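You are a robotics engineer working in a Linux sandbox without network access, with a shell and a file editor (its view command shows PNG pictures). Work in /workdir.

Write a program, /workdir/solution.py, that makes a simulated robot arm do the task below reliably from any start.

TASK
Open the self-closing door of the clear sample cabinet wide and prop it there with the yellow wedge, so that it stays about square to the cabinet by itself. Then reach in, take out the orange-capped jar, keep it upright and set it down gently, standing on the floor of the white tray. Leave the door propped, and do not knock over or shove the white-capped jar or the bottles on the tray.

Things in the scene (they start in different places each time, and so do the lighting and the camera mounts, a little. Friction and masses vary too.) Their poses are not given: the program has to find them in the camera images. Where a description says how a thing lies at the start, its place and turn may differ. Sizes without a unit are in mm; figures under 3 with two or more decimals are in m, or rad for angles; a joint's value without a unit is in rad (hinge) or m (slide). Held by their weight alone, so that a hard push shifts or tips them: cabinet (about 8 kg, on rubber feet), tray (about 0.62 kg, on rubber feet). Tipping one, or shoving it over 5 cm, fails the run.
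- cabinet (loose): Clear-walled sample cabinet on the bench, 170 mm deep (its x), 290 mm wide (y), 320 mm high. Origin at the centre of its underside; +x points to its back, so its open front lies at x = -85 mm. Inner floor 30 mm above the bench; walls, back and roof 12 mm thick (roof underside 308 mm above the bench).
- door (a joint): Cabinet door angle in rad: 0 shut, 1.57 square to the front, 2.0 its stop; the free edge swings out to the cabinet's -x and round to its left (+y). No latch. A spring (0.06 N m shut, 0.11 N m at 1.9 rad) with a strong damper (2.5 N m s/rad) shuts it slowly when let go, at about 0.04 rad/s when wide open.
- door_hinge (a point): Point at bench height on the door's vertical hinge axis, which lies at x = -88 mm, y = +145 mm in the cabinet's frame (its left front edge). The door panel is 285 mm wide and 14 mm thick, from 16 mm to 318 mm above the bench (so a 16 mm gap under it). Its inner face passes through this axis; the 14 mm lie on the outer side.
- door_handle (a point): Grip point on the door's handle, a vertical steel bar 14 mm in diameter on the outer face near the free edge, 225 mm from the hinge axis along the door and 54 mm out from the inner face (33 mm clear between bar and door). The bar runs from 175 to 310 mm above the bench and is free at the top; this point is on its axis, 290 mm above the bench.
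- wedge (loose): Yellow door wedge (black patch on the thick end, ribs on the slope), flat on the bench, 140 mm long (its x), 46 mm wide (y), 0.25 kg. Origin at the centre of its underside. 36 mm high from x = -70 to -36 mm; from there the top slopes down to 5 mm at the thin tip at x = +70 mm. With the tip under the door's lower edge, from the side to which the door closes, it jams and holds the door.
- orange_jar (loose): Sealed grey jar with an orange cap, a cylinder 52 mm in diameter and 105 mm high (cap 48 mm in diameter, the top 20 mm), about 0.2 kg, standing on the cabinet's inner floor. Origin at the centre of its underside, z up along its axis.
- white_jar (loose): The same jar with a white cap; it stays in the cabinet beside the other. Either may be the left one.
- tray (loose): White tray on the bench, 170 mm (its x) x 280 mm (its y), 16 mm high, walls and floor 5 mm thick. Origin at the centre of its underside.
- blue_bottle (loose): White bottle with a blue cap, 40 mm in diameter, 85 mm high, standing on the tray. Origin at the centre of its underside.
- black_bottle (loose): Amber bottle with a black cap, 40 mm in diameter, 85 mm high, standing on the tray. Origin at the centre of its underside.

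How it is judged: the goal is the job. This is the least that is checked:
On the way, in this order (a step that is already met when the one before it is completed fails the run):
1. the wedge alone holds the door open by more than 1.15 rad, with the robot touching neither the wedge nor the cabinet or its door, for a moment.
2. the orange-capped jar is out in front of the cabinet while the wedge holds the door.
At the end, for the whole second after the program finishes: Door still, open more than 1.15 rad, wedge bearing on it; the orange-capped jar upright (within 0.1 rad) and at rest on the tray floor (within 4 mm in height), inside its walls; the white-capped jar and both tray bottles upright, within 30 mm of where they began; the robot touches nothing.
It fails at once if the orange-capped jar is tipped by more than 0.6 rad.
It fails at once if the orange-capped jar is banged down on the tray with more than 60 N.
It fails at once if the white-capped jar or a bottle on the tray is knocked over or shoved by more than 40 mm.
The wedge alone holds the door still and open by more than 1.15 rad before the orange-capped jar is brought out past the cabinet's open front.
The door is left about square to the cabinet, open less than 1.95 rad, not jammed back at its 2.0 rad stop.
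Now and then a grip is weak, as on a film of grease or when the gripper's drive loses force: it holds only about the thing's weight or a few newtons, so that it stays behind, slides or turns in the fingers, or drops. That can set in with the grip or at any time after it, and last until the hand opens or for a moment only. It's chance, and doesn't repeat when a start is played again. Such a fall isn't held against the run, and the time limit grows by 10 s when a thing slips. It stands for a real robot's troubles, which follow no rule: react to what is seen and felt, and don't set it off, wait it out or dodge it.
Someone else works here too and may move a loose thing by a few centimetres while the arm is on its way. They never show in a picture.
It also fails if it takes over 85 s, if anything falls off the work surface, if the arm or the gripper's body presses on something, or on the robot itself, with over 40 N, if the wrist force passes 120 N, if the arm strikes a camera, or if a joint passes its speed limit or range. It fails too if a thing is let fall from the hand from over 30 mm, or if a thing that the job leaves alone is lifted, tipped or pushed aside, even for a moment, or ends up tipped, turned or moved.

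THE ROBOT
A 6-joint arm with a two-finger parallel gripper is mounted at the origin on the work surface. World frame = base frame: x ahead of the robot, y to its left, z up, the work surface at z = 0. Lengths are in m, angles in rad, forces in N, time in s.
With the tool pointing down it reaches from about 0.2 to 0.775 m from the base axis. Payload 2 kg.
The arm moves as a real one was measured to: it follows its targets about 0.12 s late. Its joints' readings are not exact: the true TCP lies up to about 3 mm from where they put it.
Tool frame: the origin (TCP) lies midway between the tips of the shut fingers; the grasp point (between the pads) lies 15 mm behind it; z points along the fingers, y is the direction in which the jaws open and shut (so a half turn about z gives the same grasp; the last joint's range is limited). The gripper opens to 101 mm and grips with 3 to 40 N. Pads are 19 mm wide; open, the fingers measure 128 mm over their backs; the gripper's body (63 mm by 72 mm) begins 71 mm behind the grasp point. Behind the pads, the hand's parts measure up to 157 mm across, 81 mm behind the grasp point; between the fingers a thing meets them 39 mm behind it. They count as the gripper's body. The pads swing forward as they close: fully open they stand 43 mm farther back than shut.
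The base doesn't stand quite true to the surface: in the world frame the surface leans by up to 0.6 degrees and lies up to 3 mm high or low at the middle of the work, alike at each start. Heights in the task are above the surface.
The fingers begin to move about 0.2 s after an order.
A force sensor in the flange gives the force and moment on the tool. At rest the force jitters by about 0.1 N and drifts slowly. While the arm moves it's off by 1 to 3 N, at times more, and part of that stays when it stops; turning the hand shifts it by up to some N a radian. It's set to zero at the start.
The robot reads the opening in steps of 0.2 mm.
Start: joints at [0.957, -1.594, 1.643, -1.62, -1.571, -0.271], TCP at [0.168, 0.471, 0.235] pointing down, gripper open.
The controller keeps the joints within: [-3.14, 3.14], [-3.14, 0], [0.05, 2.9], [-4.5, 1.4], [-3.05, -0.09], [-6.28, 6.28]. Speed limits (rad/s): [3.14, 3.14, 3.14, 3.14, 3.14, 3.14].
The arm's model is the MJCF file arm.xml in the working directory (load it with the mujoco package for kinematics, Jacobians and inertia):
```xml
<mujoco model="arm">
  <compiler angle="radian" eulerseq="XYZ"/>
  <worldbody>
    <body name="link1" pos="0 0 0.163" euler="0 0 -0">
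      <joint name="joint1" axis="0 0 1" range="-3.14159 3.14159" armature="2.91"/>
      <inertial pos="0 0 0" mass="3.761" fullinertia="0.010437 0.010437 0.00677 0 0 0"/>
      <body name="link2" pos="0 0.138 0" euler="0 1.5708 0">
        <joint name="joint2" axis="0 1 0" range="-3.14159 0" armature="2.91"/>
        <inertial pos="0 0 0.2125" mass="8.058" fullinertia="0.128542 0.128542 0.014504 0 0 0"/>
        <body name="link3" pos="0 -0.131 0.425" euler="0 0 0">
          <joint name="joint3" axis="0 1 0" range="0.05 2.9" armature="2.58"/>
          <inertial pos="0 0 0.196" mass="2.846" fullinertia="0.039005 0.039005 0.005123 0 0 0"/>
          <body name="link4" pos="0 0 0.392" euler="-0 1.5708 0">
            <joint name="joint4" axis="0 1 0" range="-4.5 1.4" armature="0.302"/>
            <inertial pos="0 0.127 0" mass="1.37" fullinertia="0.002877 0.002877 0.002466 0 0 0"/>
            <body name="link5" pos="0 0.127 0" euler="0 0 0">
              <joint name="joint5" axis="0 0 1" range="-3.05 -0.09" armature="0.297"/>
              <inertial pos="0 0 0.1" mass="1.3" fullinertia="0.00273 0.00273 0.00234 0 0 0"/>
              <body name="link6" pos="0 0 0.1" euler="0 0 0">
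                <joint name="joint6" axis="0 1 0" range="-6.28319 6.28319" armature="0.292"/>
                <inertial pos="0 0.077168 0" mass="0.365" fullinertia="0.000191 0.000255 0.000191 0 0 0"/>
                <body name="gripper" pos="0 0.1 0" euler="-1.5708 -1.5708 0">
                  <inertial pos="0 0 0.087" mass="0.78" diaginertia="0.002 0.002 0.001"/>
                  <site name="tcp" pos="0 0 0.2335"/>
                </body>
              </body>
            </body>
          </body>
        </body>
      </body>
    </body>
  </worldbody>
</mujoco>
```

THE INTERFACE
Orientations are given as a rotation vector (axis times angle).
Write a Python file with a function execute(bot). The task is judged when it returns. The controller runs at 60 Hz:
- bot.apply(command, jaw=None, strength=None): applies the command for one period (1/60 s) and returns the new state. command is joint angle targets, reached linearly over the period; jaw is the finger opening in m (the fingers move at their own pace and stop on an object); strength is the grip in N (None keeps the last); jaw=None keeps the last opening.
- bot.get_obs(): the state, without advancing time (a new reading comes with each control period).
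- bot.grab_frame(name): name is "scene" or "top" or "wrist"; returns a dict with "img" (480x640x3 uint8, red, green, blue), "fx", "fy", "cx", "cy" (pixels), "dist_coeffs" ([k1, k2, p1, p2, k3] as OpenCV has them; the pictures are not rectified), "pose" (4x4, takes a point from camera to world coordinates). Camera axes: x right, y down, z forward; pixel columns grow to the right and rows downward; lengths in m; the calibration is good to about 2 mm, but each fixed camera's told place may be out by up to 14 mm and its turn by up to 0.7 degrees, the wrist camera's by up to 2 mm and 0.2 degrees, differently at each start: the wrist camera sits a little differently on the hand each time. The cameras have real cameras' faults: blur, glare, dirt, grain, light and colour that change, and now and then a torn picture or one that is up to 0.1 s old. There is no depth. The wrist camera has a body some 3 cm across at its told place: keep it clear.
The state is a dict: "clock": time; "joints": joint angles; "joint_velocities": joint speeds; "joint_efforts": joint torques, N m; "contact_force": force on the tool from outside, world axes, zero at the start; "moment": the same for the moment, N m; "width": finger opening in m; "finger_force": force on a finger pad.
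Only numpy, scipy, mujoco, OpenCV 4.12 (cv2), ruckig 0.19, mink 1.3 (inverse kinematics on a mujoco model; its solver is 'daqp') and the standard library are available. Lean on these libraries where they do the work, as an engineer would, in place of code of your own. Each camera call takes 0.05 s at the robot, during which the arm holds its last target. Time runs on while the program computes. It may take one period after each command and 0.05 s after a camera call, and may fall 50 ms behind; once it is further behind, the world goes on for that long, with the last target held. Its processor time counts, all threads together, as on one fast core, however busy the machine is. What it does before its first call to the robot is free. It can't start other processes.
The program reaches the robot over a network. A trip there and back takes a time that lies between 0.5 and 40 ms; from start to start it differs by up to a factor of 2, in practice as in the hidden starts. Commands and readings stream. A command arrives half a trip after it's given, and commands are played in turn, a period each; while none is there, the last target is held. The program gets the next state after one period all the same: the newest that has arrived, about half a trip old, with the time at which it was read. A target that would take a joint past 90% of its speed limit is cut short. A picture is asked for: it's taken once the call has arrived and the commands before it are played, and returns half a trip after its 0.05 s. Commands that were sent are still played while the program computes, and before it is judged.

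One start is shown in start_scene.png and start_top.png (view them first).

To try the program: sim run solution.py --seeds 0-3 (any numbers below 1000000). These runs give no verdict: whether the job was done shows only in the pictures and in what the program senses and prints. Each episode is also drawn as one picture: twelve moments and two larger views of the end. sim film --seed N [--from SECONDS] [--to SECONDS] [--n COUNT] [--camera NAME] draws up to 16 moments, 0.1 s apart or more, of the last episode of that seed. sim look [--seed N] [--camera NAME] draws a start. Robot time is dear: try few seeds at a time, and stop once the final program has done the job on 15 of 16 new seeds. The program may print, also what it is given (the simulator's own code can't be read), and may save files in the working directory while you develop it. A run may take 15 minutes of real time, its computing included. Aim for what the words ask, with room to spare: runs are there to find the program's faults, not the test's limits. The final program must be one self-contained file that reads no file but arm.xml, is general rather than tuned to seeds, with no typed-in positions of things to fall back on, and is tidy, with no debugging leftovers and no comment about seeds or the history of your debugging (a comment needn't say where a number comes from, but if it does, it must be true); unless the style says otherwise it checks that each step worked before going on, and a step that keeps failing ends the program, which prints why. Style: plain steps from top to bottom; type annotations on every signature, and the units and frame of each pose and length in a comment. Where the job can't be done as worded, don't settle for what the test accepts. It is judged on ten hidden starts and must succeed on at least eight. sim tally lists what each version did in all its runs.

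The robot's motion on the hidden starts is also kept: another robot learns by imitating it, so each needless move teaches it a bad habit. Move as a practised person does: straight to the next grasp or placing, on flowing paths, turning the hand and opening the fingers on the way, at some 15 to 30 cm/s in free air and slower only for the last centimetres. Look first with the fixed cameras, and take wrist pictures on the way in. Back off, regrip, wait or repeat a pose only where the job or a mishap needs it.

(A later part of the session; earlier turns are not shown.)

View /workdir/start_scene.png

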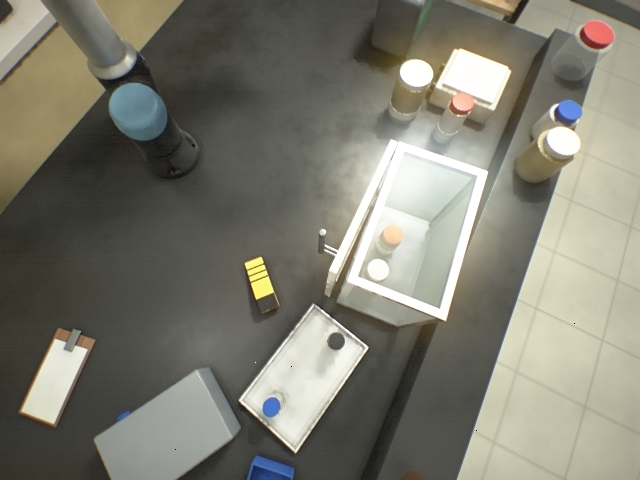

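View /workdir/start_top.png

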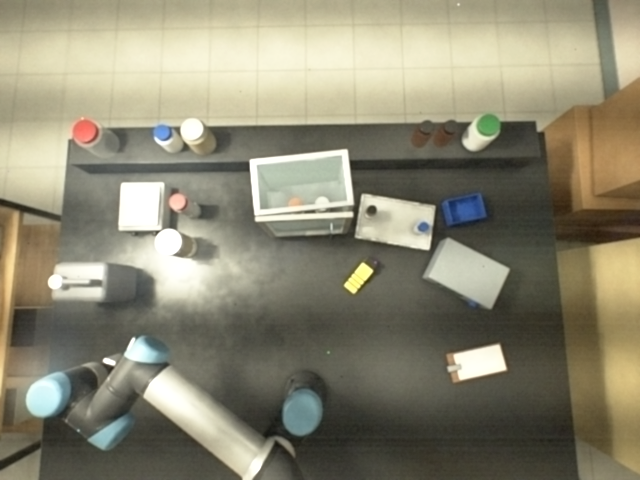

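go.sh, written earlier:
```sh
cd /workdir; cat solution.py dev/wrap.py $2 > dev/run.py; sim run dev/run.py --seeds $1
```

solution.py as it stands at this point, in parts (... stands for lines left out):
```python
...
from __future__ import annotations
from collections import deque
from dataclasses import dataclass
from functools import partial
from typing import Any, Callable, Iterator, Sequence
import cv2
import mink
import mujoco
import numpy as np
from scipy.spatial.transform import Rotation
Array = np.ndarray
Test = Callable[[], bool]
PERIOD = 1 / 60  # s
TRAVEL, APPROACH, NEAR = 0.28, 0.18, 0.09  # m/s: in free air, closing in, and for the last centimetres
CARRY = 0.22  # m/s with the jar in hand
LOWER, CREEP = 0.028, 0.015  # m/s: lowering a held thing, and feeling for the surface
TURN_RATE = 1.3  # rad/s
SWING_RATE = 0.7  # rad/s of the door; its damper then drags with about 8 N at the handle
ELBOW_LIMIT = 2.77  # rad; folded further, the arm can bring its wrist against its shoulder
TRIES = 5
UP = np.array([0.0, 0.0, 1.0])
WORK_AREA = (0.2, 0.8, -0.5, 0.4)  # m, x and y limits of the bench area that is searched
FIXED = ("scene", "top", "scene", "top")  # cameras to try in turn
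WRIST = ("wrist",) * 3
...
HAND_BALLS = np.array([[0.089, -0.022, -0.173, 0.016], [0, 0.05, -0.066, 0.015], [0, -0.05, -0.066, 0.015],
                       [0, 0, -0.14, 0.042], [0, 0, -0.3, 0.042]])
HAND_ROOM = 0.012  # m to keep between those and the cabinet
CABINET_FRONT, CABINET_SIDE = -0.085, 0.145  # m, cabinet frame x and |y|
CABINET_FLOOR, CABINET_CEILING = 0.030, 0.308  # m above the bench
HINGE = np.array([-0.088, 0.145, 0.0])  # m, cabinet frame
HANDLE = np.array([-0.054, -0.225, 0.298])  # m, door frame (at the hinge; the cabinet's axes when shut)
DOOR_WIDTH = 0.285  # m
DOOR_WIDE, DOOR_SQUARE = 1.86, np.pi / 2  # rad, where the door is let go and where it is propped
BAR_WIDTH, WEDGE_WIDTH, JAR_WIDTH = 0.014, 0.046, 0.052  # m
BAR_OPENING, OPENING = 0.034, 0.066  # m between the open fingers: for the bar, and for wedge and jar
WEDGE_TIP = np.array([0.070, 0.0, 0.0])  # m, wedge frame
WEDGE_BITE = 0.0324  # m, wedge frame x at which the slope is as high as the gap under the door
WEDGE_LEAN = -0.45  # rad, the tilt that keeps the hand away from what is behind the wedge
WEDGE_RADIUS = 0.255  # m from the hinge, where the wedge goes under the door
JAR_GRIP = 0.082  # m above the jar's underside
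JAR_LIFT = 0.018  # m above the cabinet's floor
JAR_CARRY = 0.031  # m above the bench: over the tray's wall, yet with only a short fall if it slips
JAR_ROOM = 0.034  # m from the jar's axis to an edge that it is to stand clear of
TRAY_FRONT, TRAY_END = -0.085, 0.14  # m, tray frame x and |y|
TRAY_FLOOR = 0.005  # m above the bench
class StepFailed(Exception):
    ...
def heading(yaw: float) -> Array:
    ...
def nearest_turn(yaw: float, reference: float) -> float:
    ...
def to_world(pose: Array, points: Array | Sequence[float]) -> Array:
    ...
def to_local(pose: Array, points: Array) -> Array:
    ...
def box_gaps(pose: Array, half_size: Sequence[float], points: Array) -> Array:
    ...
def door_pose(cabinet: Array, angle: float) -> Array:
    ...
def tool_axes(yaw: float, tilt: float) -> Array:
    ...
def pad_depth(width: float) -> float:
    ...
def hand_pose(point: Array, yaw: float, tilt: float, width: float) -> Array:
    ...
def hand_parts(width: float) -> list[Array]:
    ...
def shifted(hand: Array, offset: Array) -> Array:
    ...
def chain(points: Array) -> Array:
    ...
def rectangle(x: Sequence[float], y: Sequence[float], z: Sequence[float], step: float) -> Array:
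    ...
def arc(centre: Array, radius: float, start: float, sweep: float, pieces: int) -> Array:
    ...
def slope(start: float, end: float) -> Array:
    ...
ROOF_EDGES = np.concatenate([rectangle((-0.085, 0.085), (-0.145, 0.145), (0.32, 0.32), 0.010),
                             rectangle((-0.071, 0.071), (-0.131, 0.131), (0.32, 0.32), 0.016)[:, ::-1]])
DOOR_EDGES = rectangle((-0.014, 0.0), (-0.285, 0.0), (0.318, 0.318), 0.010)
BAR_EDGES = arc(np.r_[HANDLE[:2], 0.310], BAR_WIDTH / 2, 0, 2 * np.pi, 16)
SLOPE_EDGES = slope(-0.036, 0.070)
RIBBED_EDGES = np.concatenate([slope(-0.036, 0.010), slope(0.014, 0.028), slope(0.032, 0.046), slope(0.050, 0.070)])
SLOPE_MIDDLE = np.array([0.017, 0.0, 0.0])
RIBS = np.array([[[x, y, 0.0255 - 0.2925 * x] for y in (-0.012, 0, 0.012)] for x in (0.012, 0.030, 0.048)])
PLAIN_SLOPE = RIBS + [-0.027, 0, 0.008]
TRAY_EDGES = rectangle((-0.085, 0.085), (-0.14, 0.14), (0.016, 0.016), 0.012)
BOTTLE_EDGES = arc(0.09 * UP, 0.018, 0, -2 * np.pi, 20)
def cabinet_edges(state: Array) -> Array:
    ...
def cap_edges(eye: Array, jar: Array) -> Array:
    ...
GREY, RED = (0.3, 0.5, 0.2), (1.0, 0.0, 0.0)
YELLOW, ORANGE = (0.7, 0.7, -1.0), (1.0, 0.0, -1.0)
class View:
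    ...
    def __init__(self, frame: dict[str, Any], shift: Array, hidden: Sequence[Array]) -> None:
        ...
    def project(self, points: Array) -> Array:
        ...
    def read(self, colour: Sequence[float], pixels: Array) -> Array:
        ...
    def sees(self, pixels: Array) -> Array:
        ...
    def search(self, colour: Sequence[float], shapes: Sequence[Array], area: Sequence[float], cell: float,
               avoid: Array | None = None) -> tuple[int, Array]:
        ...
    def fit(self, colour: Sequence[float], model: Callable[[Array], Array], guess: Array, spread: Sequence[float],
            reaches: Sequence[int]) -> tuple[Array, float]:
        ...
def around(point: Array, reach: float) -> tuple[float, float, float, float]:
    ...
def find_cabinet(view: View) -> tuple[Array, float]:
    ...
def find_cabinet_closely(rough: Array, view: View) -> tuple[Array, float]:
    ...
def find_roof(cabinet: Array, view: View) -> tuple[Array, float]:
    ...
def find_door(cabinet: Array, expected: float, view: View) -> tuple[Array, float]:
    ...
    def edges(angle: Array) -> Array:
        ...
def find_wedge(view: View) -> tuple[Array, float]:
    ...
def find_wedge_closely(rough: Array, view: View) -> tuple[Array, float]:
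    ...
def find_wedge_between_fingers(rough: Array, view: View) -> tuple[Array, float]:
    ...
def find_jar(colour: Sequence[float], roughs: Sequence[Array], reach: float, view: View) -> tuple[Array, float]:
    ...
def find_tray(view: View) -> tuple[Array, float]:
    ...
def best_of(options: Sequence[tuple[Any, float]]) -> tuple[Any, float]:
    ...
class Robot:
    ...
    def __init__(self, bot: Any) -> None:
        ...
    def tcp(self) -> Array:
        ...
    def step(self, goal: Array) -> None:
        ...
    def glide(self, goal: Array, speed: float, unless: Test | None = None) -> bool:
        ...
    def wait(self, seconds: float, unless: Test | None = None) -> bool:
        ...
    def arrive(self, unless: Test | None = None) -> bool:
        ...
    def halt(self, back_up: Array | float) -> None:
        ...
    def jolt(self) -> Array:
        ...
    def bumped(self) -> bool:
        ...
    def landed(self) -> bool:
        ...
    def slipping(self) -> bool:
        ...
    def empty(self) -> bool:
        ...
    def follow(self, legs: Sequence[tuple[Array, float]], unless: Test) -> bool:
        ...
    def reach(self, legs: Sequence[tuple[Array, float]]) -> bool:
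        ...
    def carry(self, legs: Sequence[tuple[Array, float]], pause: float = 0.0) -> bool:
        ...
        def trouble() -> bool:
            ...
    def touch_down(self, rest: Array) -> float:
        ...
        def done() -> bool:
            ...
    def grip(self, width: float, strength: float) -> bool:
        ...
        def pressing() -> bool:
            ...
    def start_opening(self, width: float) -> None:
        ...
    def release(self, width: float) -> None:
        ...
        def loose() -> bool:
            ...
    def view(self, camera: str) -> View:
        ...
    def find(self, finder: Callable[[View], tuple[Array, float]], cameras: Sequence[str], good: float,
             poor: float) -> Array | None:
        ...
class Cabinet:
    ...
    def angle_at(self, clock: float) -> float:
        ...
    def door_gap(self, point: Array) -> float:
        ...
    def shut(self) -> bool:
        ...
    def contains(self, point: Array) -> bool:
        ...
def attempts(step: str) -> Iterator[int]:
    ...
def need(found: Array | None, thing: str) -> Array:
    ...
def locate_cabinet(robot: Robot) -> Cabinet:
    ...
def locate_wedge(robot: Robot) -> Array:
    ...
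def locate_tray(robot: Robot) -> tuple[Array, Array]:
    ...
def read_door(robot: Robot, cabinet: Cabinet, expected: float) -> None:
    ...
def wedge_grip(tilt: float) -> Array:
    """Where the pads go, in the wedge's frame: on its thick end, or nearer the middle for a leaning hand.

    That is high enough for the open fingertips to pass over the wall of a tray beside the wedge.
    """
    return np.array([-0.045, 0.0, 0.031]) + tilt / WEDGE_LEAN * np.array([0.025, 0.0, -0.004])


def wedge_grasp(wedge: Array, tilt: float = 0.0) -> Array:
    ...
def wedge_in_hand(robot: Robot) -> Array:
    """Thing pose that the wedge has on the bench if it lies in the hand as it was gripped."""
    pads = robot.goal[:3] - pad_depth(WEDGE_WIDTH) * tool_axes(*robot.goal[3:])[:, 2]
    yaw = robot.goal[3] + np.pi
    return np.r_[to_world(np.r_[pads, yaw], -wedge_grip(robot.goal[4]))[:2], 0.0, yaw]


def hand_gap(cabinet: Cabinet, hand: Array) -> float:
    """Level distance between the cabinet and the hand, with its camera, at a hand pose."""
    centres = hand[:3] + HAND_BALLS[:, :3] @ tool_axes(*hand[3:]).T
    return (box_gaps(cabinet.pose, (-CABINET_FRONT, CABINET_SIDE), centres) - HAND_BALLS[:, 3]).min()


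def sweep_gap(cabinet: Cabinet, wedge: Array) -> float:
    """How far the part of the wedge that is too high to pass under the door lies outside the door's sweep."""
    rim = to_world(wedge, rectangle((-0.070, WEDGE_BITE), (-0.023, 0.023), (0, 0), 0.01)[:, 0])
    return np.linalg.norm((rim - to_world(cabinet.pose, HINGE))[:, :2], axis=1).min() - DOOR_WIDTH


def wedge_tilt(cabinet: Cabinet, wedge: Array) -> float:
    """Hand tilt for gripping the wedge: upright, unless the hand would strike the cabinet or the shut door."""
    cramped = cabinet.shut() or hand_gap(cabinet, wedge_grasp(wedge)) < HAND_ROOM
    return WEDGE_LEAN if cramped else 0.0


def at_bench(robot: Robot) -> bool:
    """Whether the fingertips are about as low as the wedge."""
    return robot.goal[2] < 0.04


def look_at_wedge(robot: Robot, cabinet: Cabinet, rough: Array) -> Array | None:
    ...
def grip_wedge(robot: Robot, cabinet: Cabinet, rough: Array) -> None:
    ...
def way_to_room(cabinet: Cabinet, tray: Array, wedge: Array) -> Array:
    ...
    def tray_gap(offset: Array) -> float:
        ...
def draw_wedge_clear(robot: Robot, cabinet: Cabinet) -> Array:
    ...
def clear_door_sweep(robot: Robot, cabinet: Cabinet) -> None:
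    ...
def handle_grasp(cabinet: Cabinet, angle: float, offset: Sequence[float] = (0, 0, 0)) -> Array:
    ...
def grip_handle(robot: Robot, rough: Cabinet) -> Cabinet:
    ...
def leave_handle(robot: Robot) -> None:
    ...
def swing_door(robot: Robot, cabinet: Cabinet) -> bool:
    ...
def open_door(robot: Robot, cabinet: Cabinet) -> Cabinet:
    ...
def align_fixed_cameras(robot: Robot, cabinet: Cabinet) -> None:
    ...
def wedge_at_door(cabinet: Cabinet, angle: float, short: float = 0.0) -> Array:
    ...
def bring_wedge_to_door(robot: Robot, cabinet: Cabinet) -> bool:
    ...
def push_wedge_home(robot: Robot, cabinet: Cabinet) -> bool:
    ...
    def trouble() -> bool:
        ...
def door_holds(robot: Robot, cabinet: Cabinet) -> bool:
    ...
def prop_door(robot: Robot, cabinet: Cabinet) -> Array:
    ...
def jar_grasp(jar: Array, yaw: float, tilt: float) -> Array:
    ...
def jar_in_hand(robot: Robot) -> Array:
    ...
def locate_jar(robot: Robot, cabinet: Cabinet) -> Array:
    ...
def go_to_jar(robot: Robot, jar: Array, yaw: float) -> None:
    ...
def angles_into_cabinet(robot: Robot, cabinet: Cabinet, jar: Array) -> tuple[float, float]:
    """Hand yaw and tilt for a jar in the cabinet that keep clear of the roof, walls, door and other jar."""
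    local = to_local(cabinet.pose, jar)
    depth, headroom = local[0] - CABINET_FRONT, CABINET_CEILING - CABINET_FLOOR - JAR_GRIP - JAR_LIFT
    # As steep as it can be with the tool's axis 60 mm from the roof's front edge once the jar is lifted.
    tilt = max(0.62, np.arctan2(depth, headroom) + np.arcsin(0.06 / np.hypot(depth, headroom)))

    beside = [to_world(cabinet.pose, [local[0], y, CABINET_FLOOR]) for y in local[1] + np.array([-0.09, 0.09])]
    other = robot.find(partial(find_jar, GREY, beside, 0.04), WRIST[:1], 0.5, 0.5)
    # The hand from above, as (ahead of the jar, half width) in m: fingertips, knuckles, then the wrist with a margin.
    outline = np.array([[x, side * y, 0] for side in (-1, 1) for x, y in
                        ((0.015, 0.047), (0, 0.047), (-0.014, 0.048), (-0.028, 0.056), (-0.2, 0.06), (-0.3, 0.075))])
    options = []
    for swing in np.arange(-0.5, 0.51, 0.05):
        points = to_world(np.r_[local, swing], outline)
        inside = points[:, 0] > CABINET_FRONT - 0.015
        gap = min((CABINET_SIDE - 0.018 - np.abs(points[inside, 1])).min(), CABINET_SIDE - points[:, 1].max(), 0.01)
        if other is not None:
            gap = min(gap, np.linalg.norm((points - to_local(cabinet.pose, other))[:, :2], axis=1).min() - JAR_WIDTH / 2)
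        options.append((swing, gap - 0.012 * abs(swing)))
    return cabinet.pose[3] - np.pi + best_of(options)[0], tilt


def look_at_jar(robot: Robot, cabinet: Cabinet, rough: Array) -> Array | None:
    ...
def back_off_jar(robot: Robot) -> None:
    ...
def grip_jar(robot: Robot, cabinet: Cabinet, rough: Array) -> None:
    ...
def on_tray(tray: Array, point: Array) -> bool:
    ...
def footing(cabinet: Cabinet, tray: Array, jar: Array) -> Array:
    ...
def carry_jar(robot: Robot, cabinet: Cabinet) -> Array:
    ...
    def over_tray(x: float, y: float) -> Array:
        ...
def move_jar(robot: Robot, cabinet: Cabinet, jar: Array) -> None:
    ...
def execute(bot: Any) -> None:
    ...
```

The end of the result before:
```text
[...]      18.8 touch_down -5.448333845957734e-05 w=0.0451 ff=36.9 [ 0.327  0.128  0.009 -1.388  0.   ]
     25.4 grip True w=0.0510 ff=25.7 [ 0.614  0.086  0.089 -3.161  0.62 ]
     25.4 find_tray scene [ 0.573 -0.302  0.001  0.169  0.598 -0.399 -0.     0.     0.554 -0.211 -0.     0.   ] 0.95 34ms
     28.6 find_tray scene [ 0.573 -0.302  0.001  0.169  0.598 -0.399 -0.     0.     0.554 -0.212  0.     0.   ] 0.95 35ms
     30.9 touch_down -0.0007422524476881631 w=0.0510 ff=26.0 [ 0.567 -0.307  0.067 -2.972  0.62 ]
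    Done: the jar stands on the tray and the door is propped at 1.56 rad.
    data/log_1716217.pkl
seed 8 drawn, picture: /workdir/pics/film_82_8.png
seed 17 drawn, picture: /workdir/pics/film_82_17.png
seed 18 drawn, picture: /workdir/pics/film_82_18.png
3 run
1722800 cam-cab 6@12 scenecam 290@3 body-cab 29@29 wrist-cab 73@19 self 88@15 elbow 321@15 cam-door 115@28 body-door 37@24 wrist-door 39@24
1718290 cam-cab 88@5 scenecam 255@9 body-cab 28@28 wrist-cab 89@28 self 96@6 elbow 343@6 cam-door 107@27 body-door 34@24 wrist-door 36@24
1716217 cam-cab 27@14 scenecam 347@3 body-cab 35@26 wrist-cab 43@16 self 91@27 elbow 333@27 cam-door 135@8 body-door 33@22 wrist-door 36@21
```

```bash
cd /workdir; cat > dev/edit11.py <<'E'
exec(open('dev/ed.py').read())
between("WEDGE_LEAN =","WEDGE_RADIUS =","WEDGE_LEAN, WEDGE_FAR_LEAN = -0.45, -0.65  # rad, tilts that keep the hand away from what is behind the wedge\n")
rep("    return np.array([-0.045, 0.0, 0.031]) + tilt / WEDGE_LEAN * np.array([0.025, 0.0, -0.004])","    return np.array([-0.02, 0.0, 0.027] if tilt < WEDGE_LEAN / 2 else [-0.045, 0.0, 0.031])")
between("def hand_gap(","def sweep_gap(",'''def hand_gap(cabinet: Cabinet, hand: Array) -> float:
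    """Level distance from the hand, with its camera, to the cabinet and to a shut door and its handle."""
    centres = hand[:3] + HAND_BALLS[:, :3] @ tool_axes(*hand[3:]).T
    gaps = box_gaps(cabinet.pose, (-CABINET_FRONT, CABINET_SIDE), centres)
    if cabinet.shut():
        bar = to_world(door_pose(cabinet.pose, cabinet.angle), HANDLE)
        gaps = np.minimum(gaps - 0.017, np.linalg.norm((centres - bar)[:, :2], axis=1) - BAR_WIDTH / 2)
    return (gaps - HAND_BALLS[:, 3]).min()


''')
between("    cramped = cabinet.shut()","def at_bench(",'''    if not cabinet.shut() and hand_gap(cabinet, wedge_grasp(wedge)) > HAND_ROOM:
        return 0.0
    return WEDGE_LEAN if hand_gap(cabinet, wedge_grasp(wedge, WEDGE_LEAN)) > 2 * HAND_ROOM else WEDGE_FAR_LEAN


''')
rep('"""Hand tilt for gripping the wedge: upright, unless the hand would strike the cabinet or the shut door."""','"""Hand tilt for gripping the wedge: upright if there is room and the door is open, else leaning away."""')
rep('''            gap = min(gap, np.linalg.norm((points - to_local(cabinet.pose, other))[:, :2], axis=1).min() - JAR_WIDTH / 2)''','''            to_other = (points - to_local(cabinet.pose, other))[:, :2]
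            gap = min(gap, np.linalg.norm(to_other, axis=1).min() - JAR_WIDTH / 2)''')
save()
E
python dev/edit11.py
python - <<'E'
import ast
t=ast.parse(open('solution.py').read())
for n in ast.walk(t):
    if isinstance(n,ast.FunctionDef):
        assert n.returns is not None and all(a.annotation or a.arg=='self' for a in n.args.args),n.name
    assert not isinstance(n,ast.Lambda)
import re;s=open('solution.py').read()
for w in set(re.findall(r'^(?:def )?([A-Za-z_]+)',s,re.M))|set(re.findall(r'def (\w+)',s)):
    if len(re.findall(r'\b'+w+r'\b',s))<2: print('unused?',w)
E
sed -n '/^# Step 2/,/^def footing/p' solution.py
sh dev/go.sh 18 > dev/out.txt; grep "seed\|Done\|Stop\|grip" dev/out.txt; python dev/clear.py $(grep -o 'log_[0-9]*' dev/out.txt | cut -c5-)
echo "[(2,4.0,9,'weak'),(4,1.5,9,'weak')]" > dev/plan.txt; sh dev/go.sh 20 dev/inject.py | grep -v "find_roof\|find_tray\|find_jar scene\|find_wedge scene"
```

```text
unused? execute
unused? Lengths
# Step 2: open the door.


def handle_grasp(cabinet: Cabinet, angle: float, offset: Sequence[float] = (0, 0, 0)) -> Array:
    """Hand pose on the handle, one finger behind the bar; the offset is in the door frame."""
    door = door_pose(cabinet.pose, angle)
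    return hand_pose(to_world(door, HANDLE + offset), door[3] + np.pi / 2, 0.0, BAR_WIDTH)


def grip_handle(robot: Robot, rough: Cabinet) -> Cabinet:
    """Take the handle from above. Returns the cabinet as the wrist camera found it on the way in."""
    for attempt in attempts("grip the handle"):
        robot.jaw = 0.1  # wide open, the fingers are out of the picture's way
        above = (0, -0.005, 0.095 + 0.015 * attempt)
        robot.glide(handle_grasp(rough, rough.angle_at(robot.state["clock"] + 2), above), TRAVEL)
        robot.arrive()
        angle = rough.angle_at(robot.state["clock"])
        if rough.shut():  # only beside a nearly shut door is the roof in the picture too
            state = robot.find(partial(find_cabinet_closely, np.r_[rough.pose, angle]), WRIST, 0.55, 0.3)
        else:
            door = robot.find(partial(find_door, rough.pose, angle), WRIST, 0.55, 0.3)
            state = None if door is None else np.r_[rough.pose, door]
        if state is None:
            continue
        cabinet = Cabinet(state[:4], state[4], robot.state["clock"])

        robot.jaw = BAR_OPENING
        cabinet.angle = cabinet.angle_at(cabinet.seen + 1.3)
        grasp = handle_grasp(cabinet, cabinet.angle)
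        if robot.reach([(shifted(grasp, 0.055 * UP), APPROACH), (grasp, NEAR)]) and robot.grip(BAR_WIDTH, 20.0):
            return cabinet
        leave_handle(robot)


def leave_handle(robot: Robot) -> None:
    """Let go of the bar and rise over the door's top."""
    robot.release(BAR_OPENING)
    robot.glide(np.r_[robot.goal[:2], HANDLE[2] + 0.06, robot.goal[3:]], APPROACH)


def swing_door(robot: Robot, cabinet: Cabinet) -> bool:
    """Pull the held handle round the hinge until the door is wide open. False if the bar got away or stuck."""
    for angle in np.arange(cabinet.angle, DOOR_WIDE, SWING_RATE * PERIOD):
        robot.step(handle_grasp(cabinet, angle))
        if abs(robot.state["width"] - BAR_WIDTH) > 0.009 or np.linalg.norm(robot.jolt()) > 20:
            robot.halt(0.0)
            break
    robot.arrive()
    cabinet.angle, cabinet.seen = cabinet.pose[3] + np.pi / 2 - robot.goal[3], robot.state["clock"]
    return cabinet.angle > DOOR_WIDE - 0.1 and not robot.empty()


def open_door(robot: Robot, cabinet: Cabinet) -> Cabinet:
    """Swing the door wide, ending with the fingers opening round the bar. Returns the cabinet as now known."""
    for _ in attempts("open the door"):
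        cabinet = grip_handle(robot, cabinet)
        if swing_door(robot, cabinet):
            robot.start_opening(BAR_OPENING)
            return cabinet
        leave_handle(robot)


def align_fixed_cameras(robot: Robot, cabinet: Cabinet) -> None:
    """Shift each fixed camera so that it sees the cabinet where the wrist camera did."""
    for camera in FIXED[:2]:
        seen = robot.find(partial(find_roof, cabinet.pose), (camera, camera), 0.5, 0.4)
        if seen is not None:
            robot.camera_shift[camera] += cabinet.pose[:3] - seen[:3]


# Step 3: prop it with the wedge.


def wedge_at_door(cabinet: Cabinet, angle: float, short: float = 0.0) -> Array:
    """Hand pose that holds the wedge `short` m from bearing on the door at a door angle."""
    door = door_pose(cabinet.pose, angle)
    return wedge_grasp(np.r_[to_world(door, [WEDGE_BITE + short, -WEDGE_RADIUS, 0]), door[3] + np.pi])


def bring_wedge_to_door(robot: Robot, cabinet: Cabinet) -> bool:
    """Set the held wedge down with its tip just short of the door. False if it slipped or turned on the way."""
    if cabinet.door_gap(to_world(wedge_in_hand(robot), WEDGE_TIP)) < 0.045:  # gripped anew at the door
        return True
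    seconds = 2.0 + np.linalg.norm((wedge_at_door(cabinet, DOOR_SQUARE, 0.05) - robot.goal)[:3]) / TRAVEL
    angle = min(DOOR_SQUARE, cabinet.angle_at(robot.state["clock"] + seconds))
    if angle < 0.9:
        raise StepFailed("the door has shut too far to get the wedge behind it")
    landing = wedge_at_door(cabinet, angle, 0.04)
    staging = shifted(wedge_at_door(cabinet, angle, 0.08), 0.016 * UP)
    lifted = shifted(robot.goal, 0.02 * UP)
    for back in np.arange(0, 0.15, 0.02):  # as far toward the robot as the hand needs to get round the cabinet
        drawn = shifted(lifted, -back * heading(cabinet.pose[3]))
        if min(hand_gap(cabinet, hand) for hand in np.linspace(drawn, staging, 20)) > 2 * HAND_ROOM:
            break
    carried = robot.carry([(lifted, NEAR), (drawn, APPROACH), (staging, TRAVEL), (shifted(landing, 0.008 * UP), NEAR)])
    high = robot.touch_down(np.r_[robot.goal[:2], landing[2], robot.goal[3:]])
    return carried and high < 0.008 and not robot.slipping()


def push_wedge_home(robot: Robot, cabinet: Cabinet) -> bool:
    """Slide the held wedge under the door, pushing that back to square if need be. False if it slipped."""
    def trouble() -> bool:
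        return robot.slipping() or np.linalg.norm(robot.jolt()[:2]) > 20

    home = wedge_at_door(cabinet, DOOR_SQUARE)
    home[2] = robot.goal[2] + 0.0015
    robot.glide(np.r_[robot.goal[:2], home[2:3], robot.goal[3:]], CREEP)
    if robot.glide(home, 0.07, trouble) and robot.arrive(trouble):
        return True
    robot.halt(1.0)
    return False


def door_holds(robot: Robot, cabinet: Cabinet) -> bool:
    """Watch the door until it stands still near square (True) or has shut well past that (False)."""
    while True:
        before, since = cabinet.angle, cabinet.seen
        read_door(robot, cabinet, before)
        if cabinet.angle < DOOR_SQUARE - 0.2:
            return False
        if before - cabinet.angle < 0.02 * (cabinet.seen - since):
            return True
        robot.wait(0.8)


def prop_door(robot: Robot, cabinet: Cabinet) -> Array:
    """Wedge the door square. Ends on the way in to the orange-capped jar and returns its rough [x, y, z]."""
    wedge = locate_wedge(robot)
    leave_handle(robot)
    across_door = heading(door_pose(cabinet.pose, cabinet.angle)[3])
    robot.glide(shifted(robot.goal, 0.12 * across_door), TRAVEL)
    for _ in attempts("prop the door"):
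        grip_wedge(robot, cabinet, wedge)
        if robot.goal[4] < WEDGE_LEAN / 2:  # a leaning hand would strike the door, so it makes room and grips anew
            wedge = draw_wedge_clear(robot, cabinet)
            continue
        placed = bring_wedge_to_door(robot, cabinet) and push_wedge_home(robot, cabinet)
        wedge = wedge_in_hand(robot)
        if robot.empty():
            read_door(robot, cabinet, cabinet.angle_at(robot.state["clock"]) + 0.1)
            continue
        robot.start_opening(OPENING)
        read_door(robot, cabinet, DOOR_SQUARE if placed else cabinet.angle_at(robot.state["clock"]) + 0.1)
        jar = locate_jar(robot, cabinet)
        robot.release(OPENING)
        if placed and cabinet.angle > DOOR_SQUARE - 0.1:
            robot.glide(shifted(robot.goal, 0.06 * UP), APPROACH)
            go_to_jar(robot, jar, cabinet.pose[3] - np.pi)
            if door_holds(robot, cabinet):
                return jar


# Step 4: move the jar to the tray.


def jar_grasp(jar: Array, yaw: float, tilt: float) -> Array:
    """Hand pose on a jar whose underside is at [x, y, z]."""
    return hand_pose(jar + JAR_GRIP * UP, yaw, tilt, JAR_WIDTH)


def jar_in_hand(robot: Robot) -> Array:
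    """[x, y, z] of the jar's underside if it sits in the hand as it was gripped."""
    return robot.goal[:3] - jar_grasp(np.zeros(3), *robot.goal[3:])[:3]


def locate_jar(robot: Robot, cabinet: Cabinet) -> Array:
    """Rough [x, y, z] of the orange-capped jar, seen through the cabinet's roof; it only aims the wrist camera."""
    middle = to_world(cabinet.pose, [-0.03, 0, CABINET_FLOOR])
    jar = need(robot.find(partial(find_jar, ORANGE, [middle], 0.1), FIXED[:1], 0.0, 0.0), "the orange-capped jar")
    # Cabinet frame limits that keep the hand at its lookout outside the cabinet and away from the door.
    x, y = np.clip(to_local(cabinet.pose, jar)[:2], (-0.06, -0.055), (-0.025, 0.035))
    return to_world(cabinet.pose, [x, y, CABINET_FLOOR])


def go_to_jar(robot: Robot, jar: Array, yaw: float) -> None:
    """Stop where the wrist camera sees a jar at [x, y, z], with the fingers just higher than its cap."""
    robot.glide(shifted(jar_grasp(jar, yaw, 0.65), 0.065 * heading(yaw) + 0.06 * UP), TRAVEL)
    robot.arrive()


def angles_into_cabinet(robot: Robot, cabinet: Cabinet, jar: Array) -> tuple[float, float]:
    """Hand yaw and tilt for a jar in the cabinet that keep clear of the roof, walls, door and other jar."""
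    local = to_local(cabinet.pose, jar)
    depth, headroom = local[0] - CABINET_FRONT, CABINET_CEILING - CABINET_FLOOR - JAR_GRIP - JAR_LIFT
    # As steep as it can be with the tool's axis 60 mm from the roof's front edge once the jar is lifted.
    tilt = max(0.62, np.arctan2(depth, headroom) + np.arcsin(0.06 / np.hypot(depth, headroom)))

    beside = [to_world(cabinet.pose, [local[0], y, CABINET_FLOOR]) for y in local[1] + np.array([-0.09, 0.09])]
    other = robot.find(partial(find_jar, GREY, beside, 0.04), WRIST[:1], 0.5, 0.5)
    # The hand from above, as (ahead of the jar, half width) in m: fingertips, knuckles, then the wrist with a margin.
    outline = np.array([[x, side * y, 0] for side in (-1, 1) for x, y in
                        ((0.015, 0.047), (0, 0.047), (-0.014, 0.048), (-0.028, 0.056), (-0.2, 0.06), (-0.3, 0.075))])
    options = []
    for swing in np.arange(-0.5, 0.51, 0.05):
        points = to_world(np.r_[local, swing], outline)
        inside = points[:, 0] > CABINET_FRONT - 0.015
        gap = min((CABINET_SIDE - 0.018 - np.abs(points[inside, 1])).min(), CABINET_SIDE - points[:, 1].max(), 0.01)
        if other is not None:
            to_other = (points - to_local(cabinet.pose, other))[:, :2]
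            gap = min(gap, np.linalg.norm(to_other, axis=1).min() - JAR_WIDTH / 2)
        options.append((swing, gap - 0.012 * abs(swing)))
    return cabinet.pose[3] - np.pi + best_of(options)[0], tilt


def look_at_jar(robot: Robot, cabinet: Cabinet, rough: Array) -> Array | None:
    """[x, y, z] of the orange-capped jar if the wrist camera sees it standing near a rough place."""
    roughs = [np.r_[rough[:2], cabinet.pose[2] + floor] for floor in (CABINET_FLOOR, TRAY_FLOOR / 2)]
    return robot.find(partial(find_jar, ORANGE, roughs, 0.1), WRIST, 0.7, 0.5)


def back_off_jar(robot: Robot) -> None:
    """Draw the hand back along the fingers, clear of the jar, and leave them open."""
    robot.glide(shifted(robot.goal, -0.09 * tool_axes(*robot.goal[3:])[:, 2]), APPROACH)
    robot.jaw = OPENING
    robot.arrive()


def grip_jar(robot: Robot, cabinet: Cabinet, rough: Array) -> None:
    """Grip the orange-capped jar near a rough [x, y, z], from its lookout or with the hand still round it."""
    for _ in attempts("grip the orange-capped jar"):
        jar = look_at_jar(robot, cabinet, rough)
        round_it = jar_in_hand(robot)[2] < rough[2] + 0.03
        if jar is None or (round_it and np.linalg.norm((jar - jar_in_hand(robot))[:2]) > 0.02):
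            if round_it:
                back_off_jar(robot)
            continue
        yaw, tilt = robot.goal[3:]
        if cabinet.contains(jar) and not round_it:
            yaw, tilt = angles_into_cabinet(robot, cabinet, jar)
        grasp = jar_grasp(jar, yaw, tilt)
        before = [] if round_it else [(shifted(grasp, -0.06 * tool_axes(yaw, tilt)[:, 2]), APPROACH)]
        if robot.reach([*before, (grasp, NEAR)]) and robot.grip(JAR_WIDTH, 25.0):
            return
        if not robot.empty():
            robot.release(OPENING)
        back_off_jar(robot)
        rough = jar


def on_tray(tray: Array, point: Array) -> bool:
    """Whether a point lies over the tray."""
    return box_gaps(tray, (-TRAY_FRONT, TRAY_END), point) == 0


def footing(cabinet: Cabinet, tray: Array, jar: Array) -> Array:
seed 18: ran (34.62 s, 0.12 s of it while the program computed)
      4.8 grip True w=0.0130 ff=18.3 [0.53  0.064 0.28  1.46  0.   ]
     13.8 grip True w=0.0450 ff=33.4 [ 0.555 -0.038  0.009 -0.109 -0.65 ]
     16.8 grip True w=0.0451 ff=34.9 [ 0.479 -0.059  0.009 -0.11   0.   ]
     26.1 grip True w=0.0510 ff=25.8 [ 0.687  0.164  0.09  -3.252  0.703]
    Done: the jar stands on the tray and the door is propped at 1.57 rad.
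seed 18 drawn, picture: /workdir/pics/film_83_18.png
1782811 cam-cab 26@17 scenecam 290@3 body-cab 29@27 wrist-cab 74@17 self 31@15 elbow 148@15 cam-door 114@27 body-door 35@22 wrist-door 37@22
seed 20: ran (37.49 s, 0.12 s of it while the program computed)
  peaks (forces smoothed over 0.04 s; joint_speed as a share of its limit): {'wrist_N': 15.81, 'joint_speed': 0.51}; upsets: ['wedge was moved 26 mm at 11.2 s']
  printed:
      0.0 find_cabinet scene [ 0.698 -0.001 -0.001  0.002  0.052] 1.00 127ms
      3.3 find_cabinet_closely wrist [ 0.693  0.007 -0.002  0.006 -0.001] 0.91 15ms
      5.2 grip True w=0.0130 ff=18.1 [ 0.551 -0.074  0.28   1.577  0.   ]
     12.2 find_wedge_closely wrist [ 0.402 -0.243  0.002  3.156] 1.00 11ms
     14.2 grip True w=0.0451 ff=35.0 [ 0.447 -0.242  0.011  0.014  0.   ]
     16.7 touch_down 0.003103115042867321 w=0.0451 ff=36.3 [ 0.362  0.009  0.01  -1.472  0.   ]
     17.8 find_door scene [1.489] 0.94 22ms
     18.1 find_wedge_between_fingers wrist [ 0.355  0.089 -0.     1.613] 0.59 2ms
     19.2 grip True w=0.0453 ff=31.6 [ 0.357  0.044  0.009 -1.528  0.   ]
     20.3 find_door scene [1.576] 0.94 21ms
     22.8 find_door scene [1.578] 0.85 19ms
     22.8 find_jar wrist [0.665 0.038 0.025] 1.00 8ms
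     22.8 find_jar wrist [ 0.67  -0.05   0.027] 0.83 5ms
     24.9 grip True w=0.0510 ff=25.6 [ 0.679  0.038  0.089 -3.136  0.637]
     26.0 carry False w=0.0515 ff=8.3 [ 0.578  0.034  0.108 -3.136  0.637]
     28.5 touch_down 0.0 w=0.0517 ff=4.5 [ 0.578  0.034  0.061 -3.136  0.637]
     28.8 find_jar wrist [ 0.562  0.033 -0.003] 1.00 9ms
     29.9 grip True w=0.0510 ff=25.9 [ 0.576  0.033  0.06  -3.136  0.637]
     34.6 touch_down 0.0025580893606595018 w=0.0510 ff=26.1 [ 0.577 -0.346  0.068 -3.162  0.637]
     36.0 find_jar wrist [ 0.566 -0.347  0.003] 0.91 6ms
     36.0 find_door scene [1.573] 1.00 17ms
    Done: the jar stands on the tray and the door is propped at 1.57 rad.
    data/log_1824638.pkl
seed 20 drawn, picture: /workdir/pics/film_84_20.png
1 run
```

```bash
cd /workdir && awk 'length>120' solution.py | head; wc -l solution.py; sim run solution.py --seeds 200-207
```

```bash
cd /workdir && sed -n 1,560p solution.py
```

```bash
cd /workdir && sed -n 560,1100p solution.py
```

```text
1077 solution.py
seed 200: ran (31.89 s, 0.07 s of it while the program computed)
  peaks (forces smoothed over 0.04 s; joint_speed as a share of its limit): {'wrist_N': 23.32, 'joint_speed': 0.41}
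  printed:
    Done: the jar stands on the tray and the door is propped at 1.57 rad.
seed 201: ran (30.8 s, 0.07 s of it while the program computed)
  peaks (forces smoothed over 0.04 s; joint_speed as a share of its limit): {'wrist_N': 16.36, 'joint_speed': 0.42}
  printed:
    Done: the jar stands on the tray and the door is propped at 1.58 rad.
seed 202: ran (31.69 s, 0.09 s of it while the program computed)
  peaks (forces smoothed over 0.04 s; joint_speed as a share of its limit): {'wrist_N': 18.73, 'joint_speed': 0.44}
  printed:
    Done: the jar stands on the tray and the door is propped at 1.57 rad.
seed 203: ran (32.86 s, 0.07 s of it while the program computed)
  peaks (forces smoothed over 0.04 s; joint_speed as a share of its limit): {'wrist_N': 15.64, 'joint_speed': 0.42}; upsets: ['wedge was moved 23 mm at 11.6 s']
  printed:
    Done: the jar stands on the tray and the door is propped at 1.58 rad.
seed 204: ran (30.97 s, 0.07 s of it while the program computed)
  peaks (forces smoothed over 0.04 s; joint_speed as a share of its limit): {'wrist_N': 17.01, 'joint_speed': 0.52}
  printed:
    Done: the jar stands on the tray and the door is propped at 1.59 rad.
seed 205: ran (30.56 s, 0.07 s of it while the program computed)
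  peaks (forces smoothed over 0.04 s; joint_speed as a share of its limit): {'wrist_N': 19.0, 'joint_speed': 0.47}; upsets: ['wedge was moved 21 mm at 11.3 s']
  printed:
    Done: the jar stands on the tray and the door is propped at 1.59 rad.
seed 206: ran (31.57 s, 0.07 s of it while the program computed)
  peaks (forces smoothed over 0.04 s; joint_speed as a share of its limit): {'wrist_N': 30.23, 'joint_speed': 0.57}; upsets: ['wedge was moved 22 mm at 11.4 s']
  printed:
    Done: the jar stands on the tray and the door is propped at 1.59 rad.
seed 207: ran (32.52 s, 0.07 s of it while the program computed)
  peaks (forces smoothed over 0.04 s; joint_speed as a share of its limit): {'wrist_N': 23.18, 'joint_speed': 0.46}; upsets: ['wedge was moved 16 mm at 11.0 s']
  printed:
    Done: the jar stands on the tray and the door is propped at 1.60 rad.
seed 200 drawn, picture: /workdir/pics/film_92_200.png
seed 201 drawn, picture: /workdir/pics/film_92_201.png
seed 202 drawn, picture: /workdir/pics/film_92_202.png
seed 203 drawn, picture: /workdir/pics/film_92_203.png
seed 204 drawn, picture: /workdir/pics/film_92_204.png
seed 205 drawn, picture: /workdir/pics/film_92_205.png
seed 206 drawn, picture: /workdir/pics/film_92_206.png
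seed 207 drawn, picture: /workdir/pics/film_92_207.png
8 run
```

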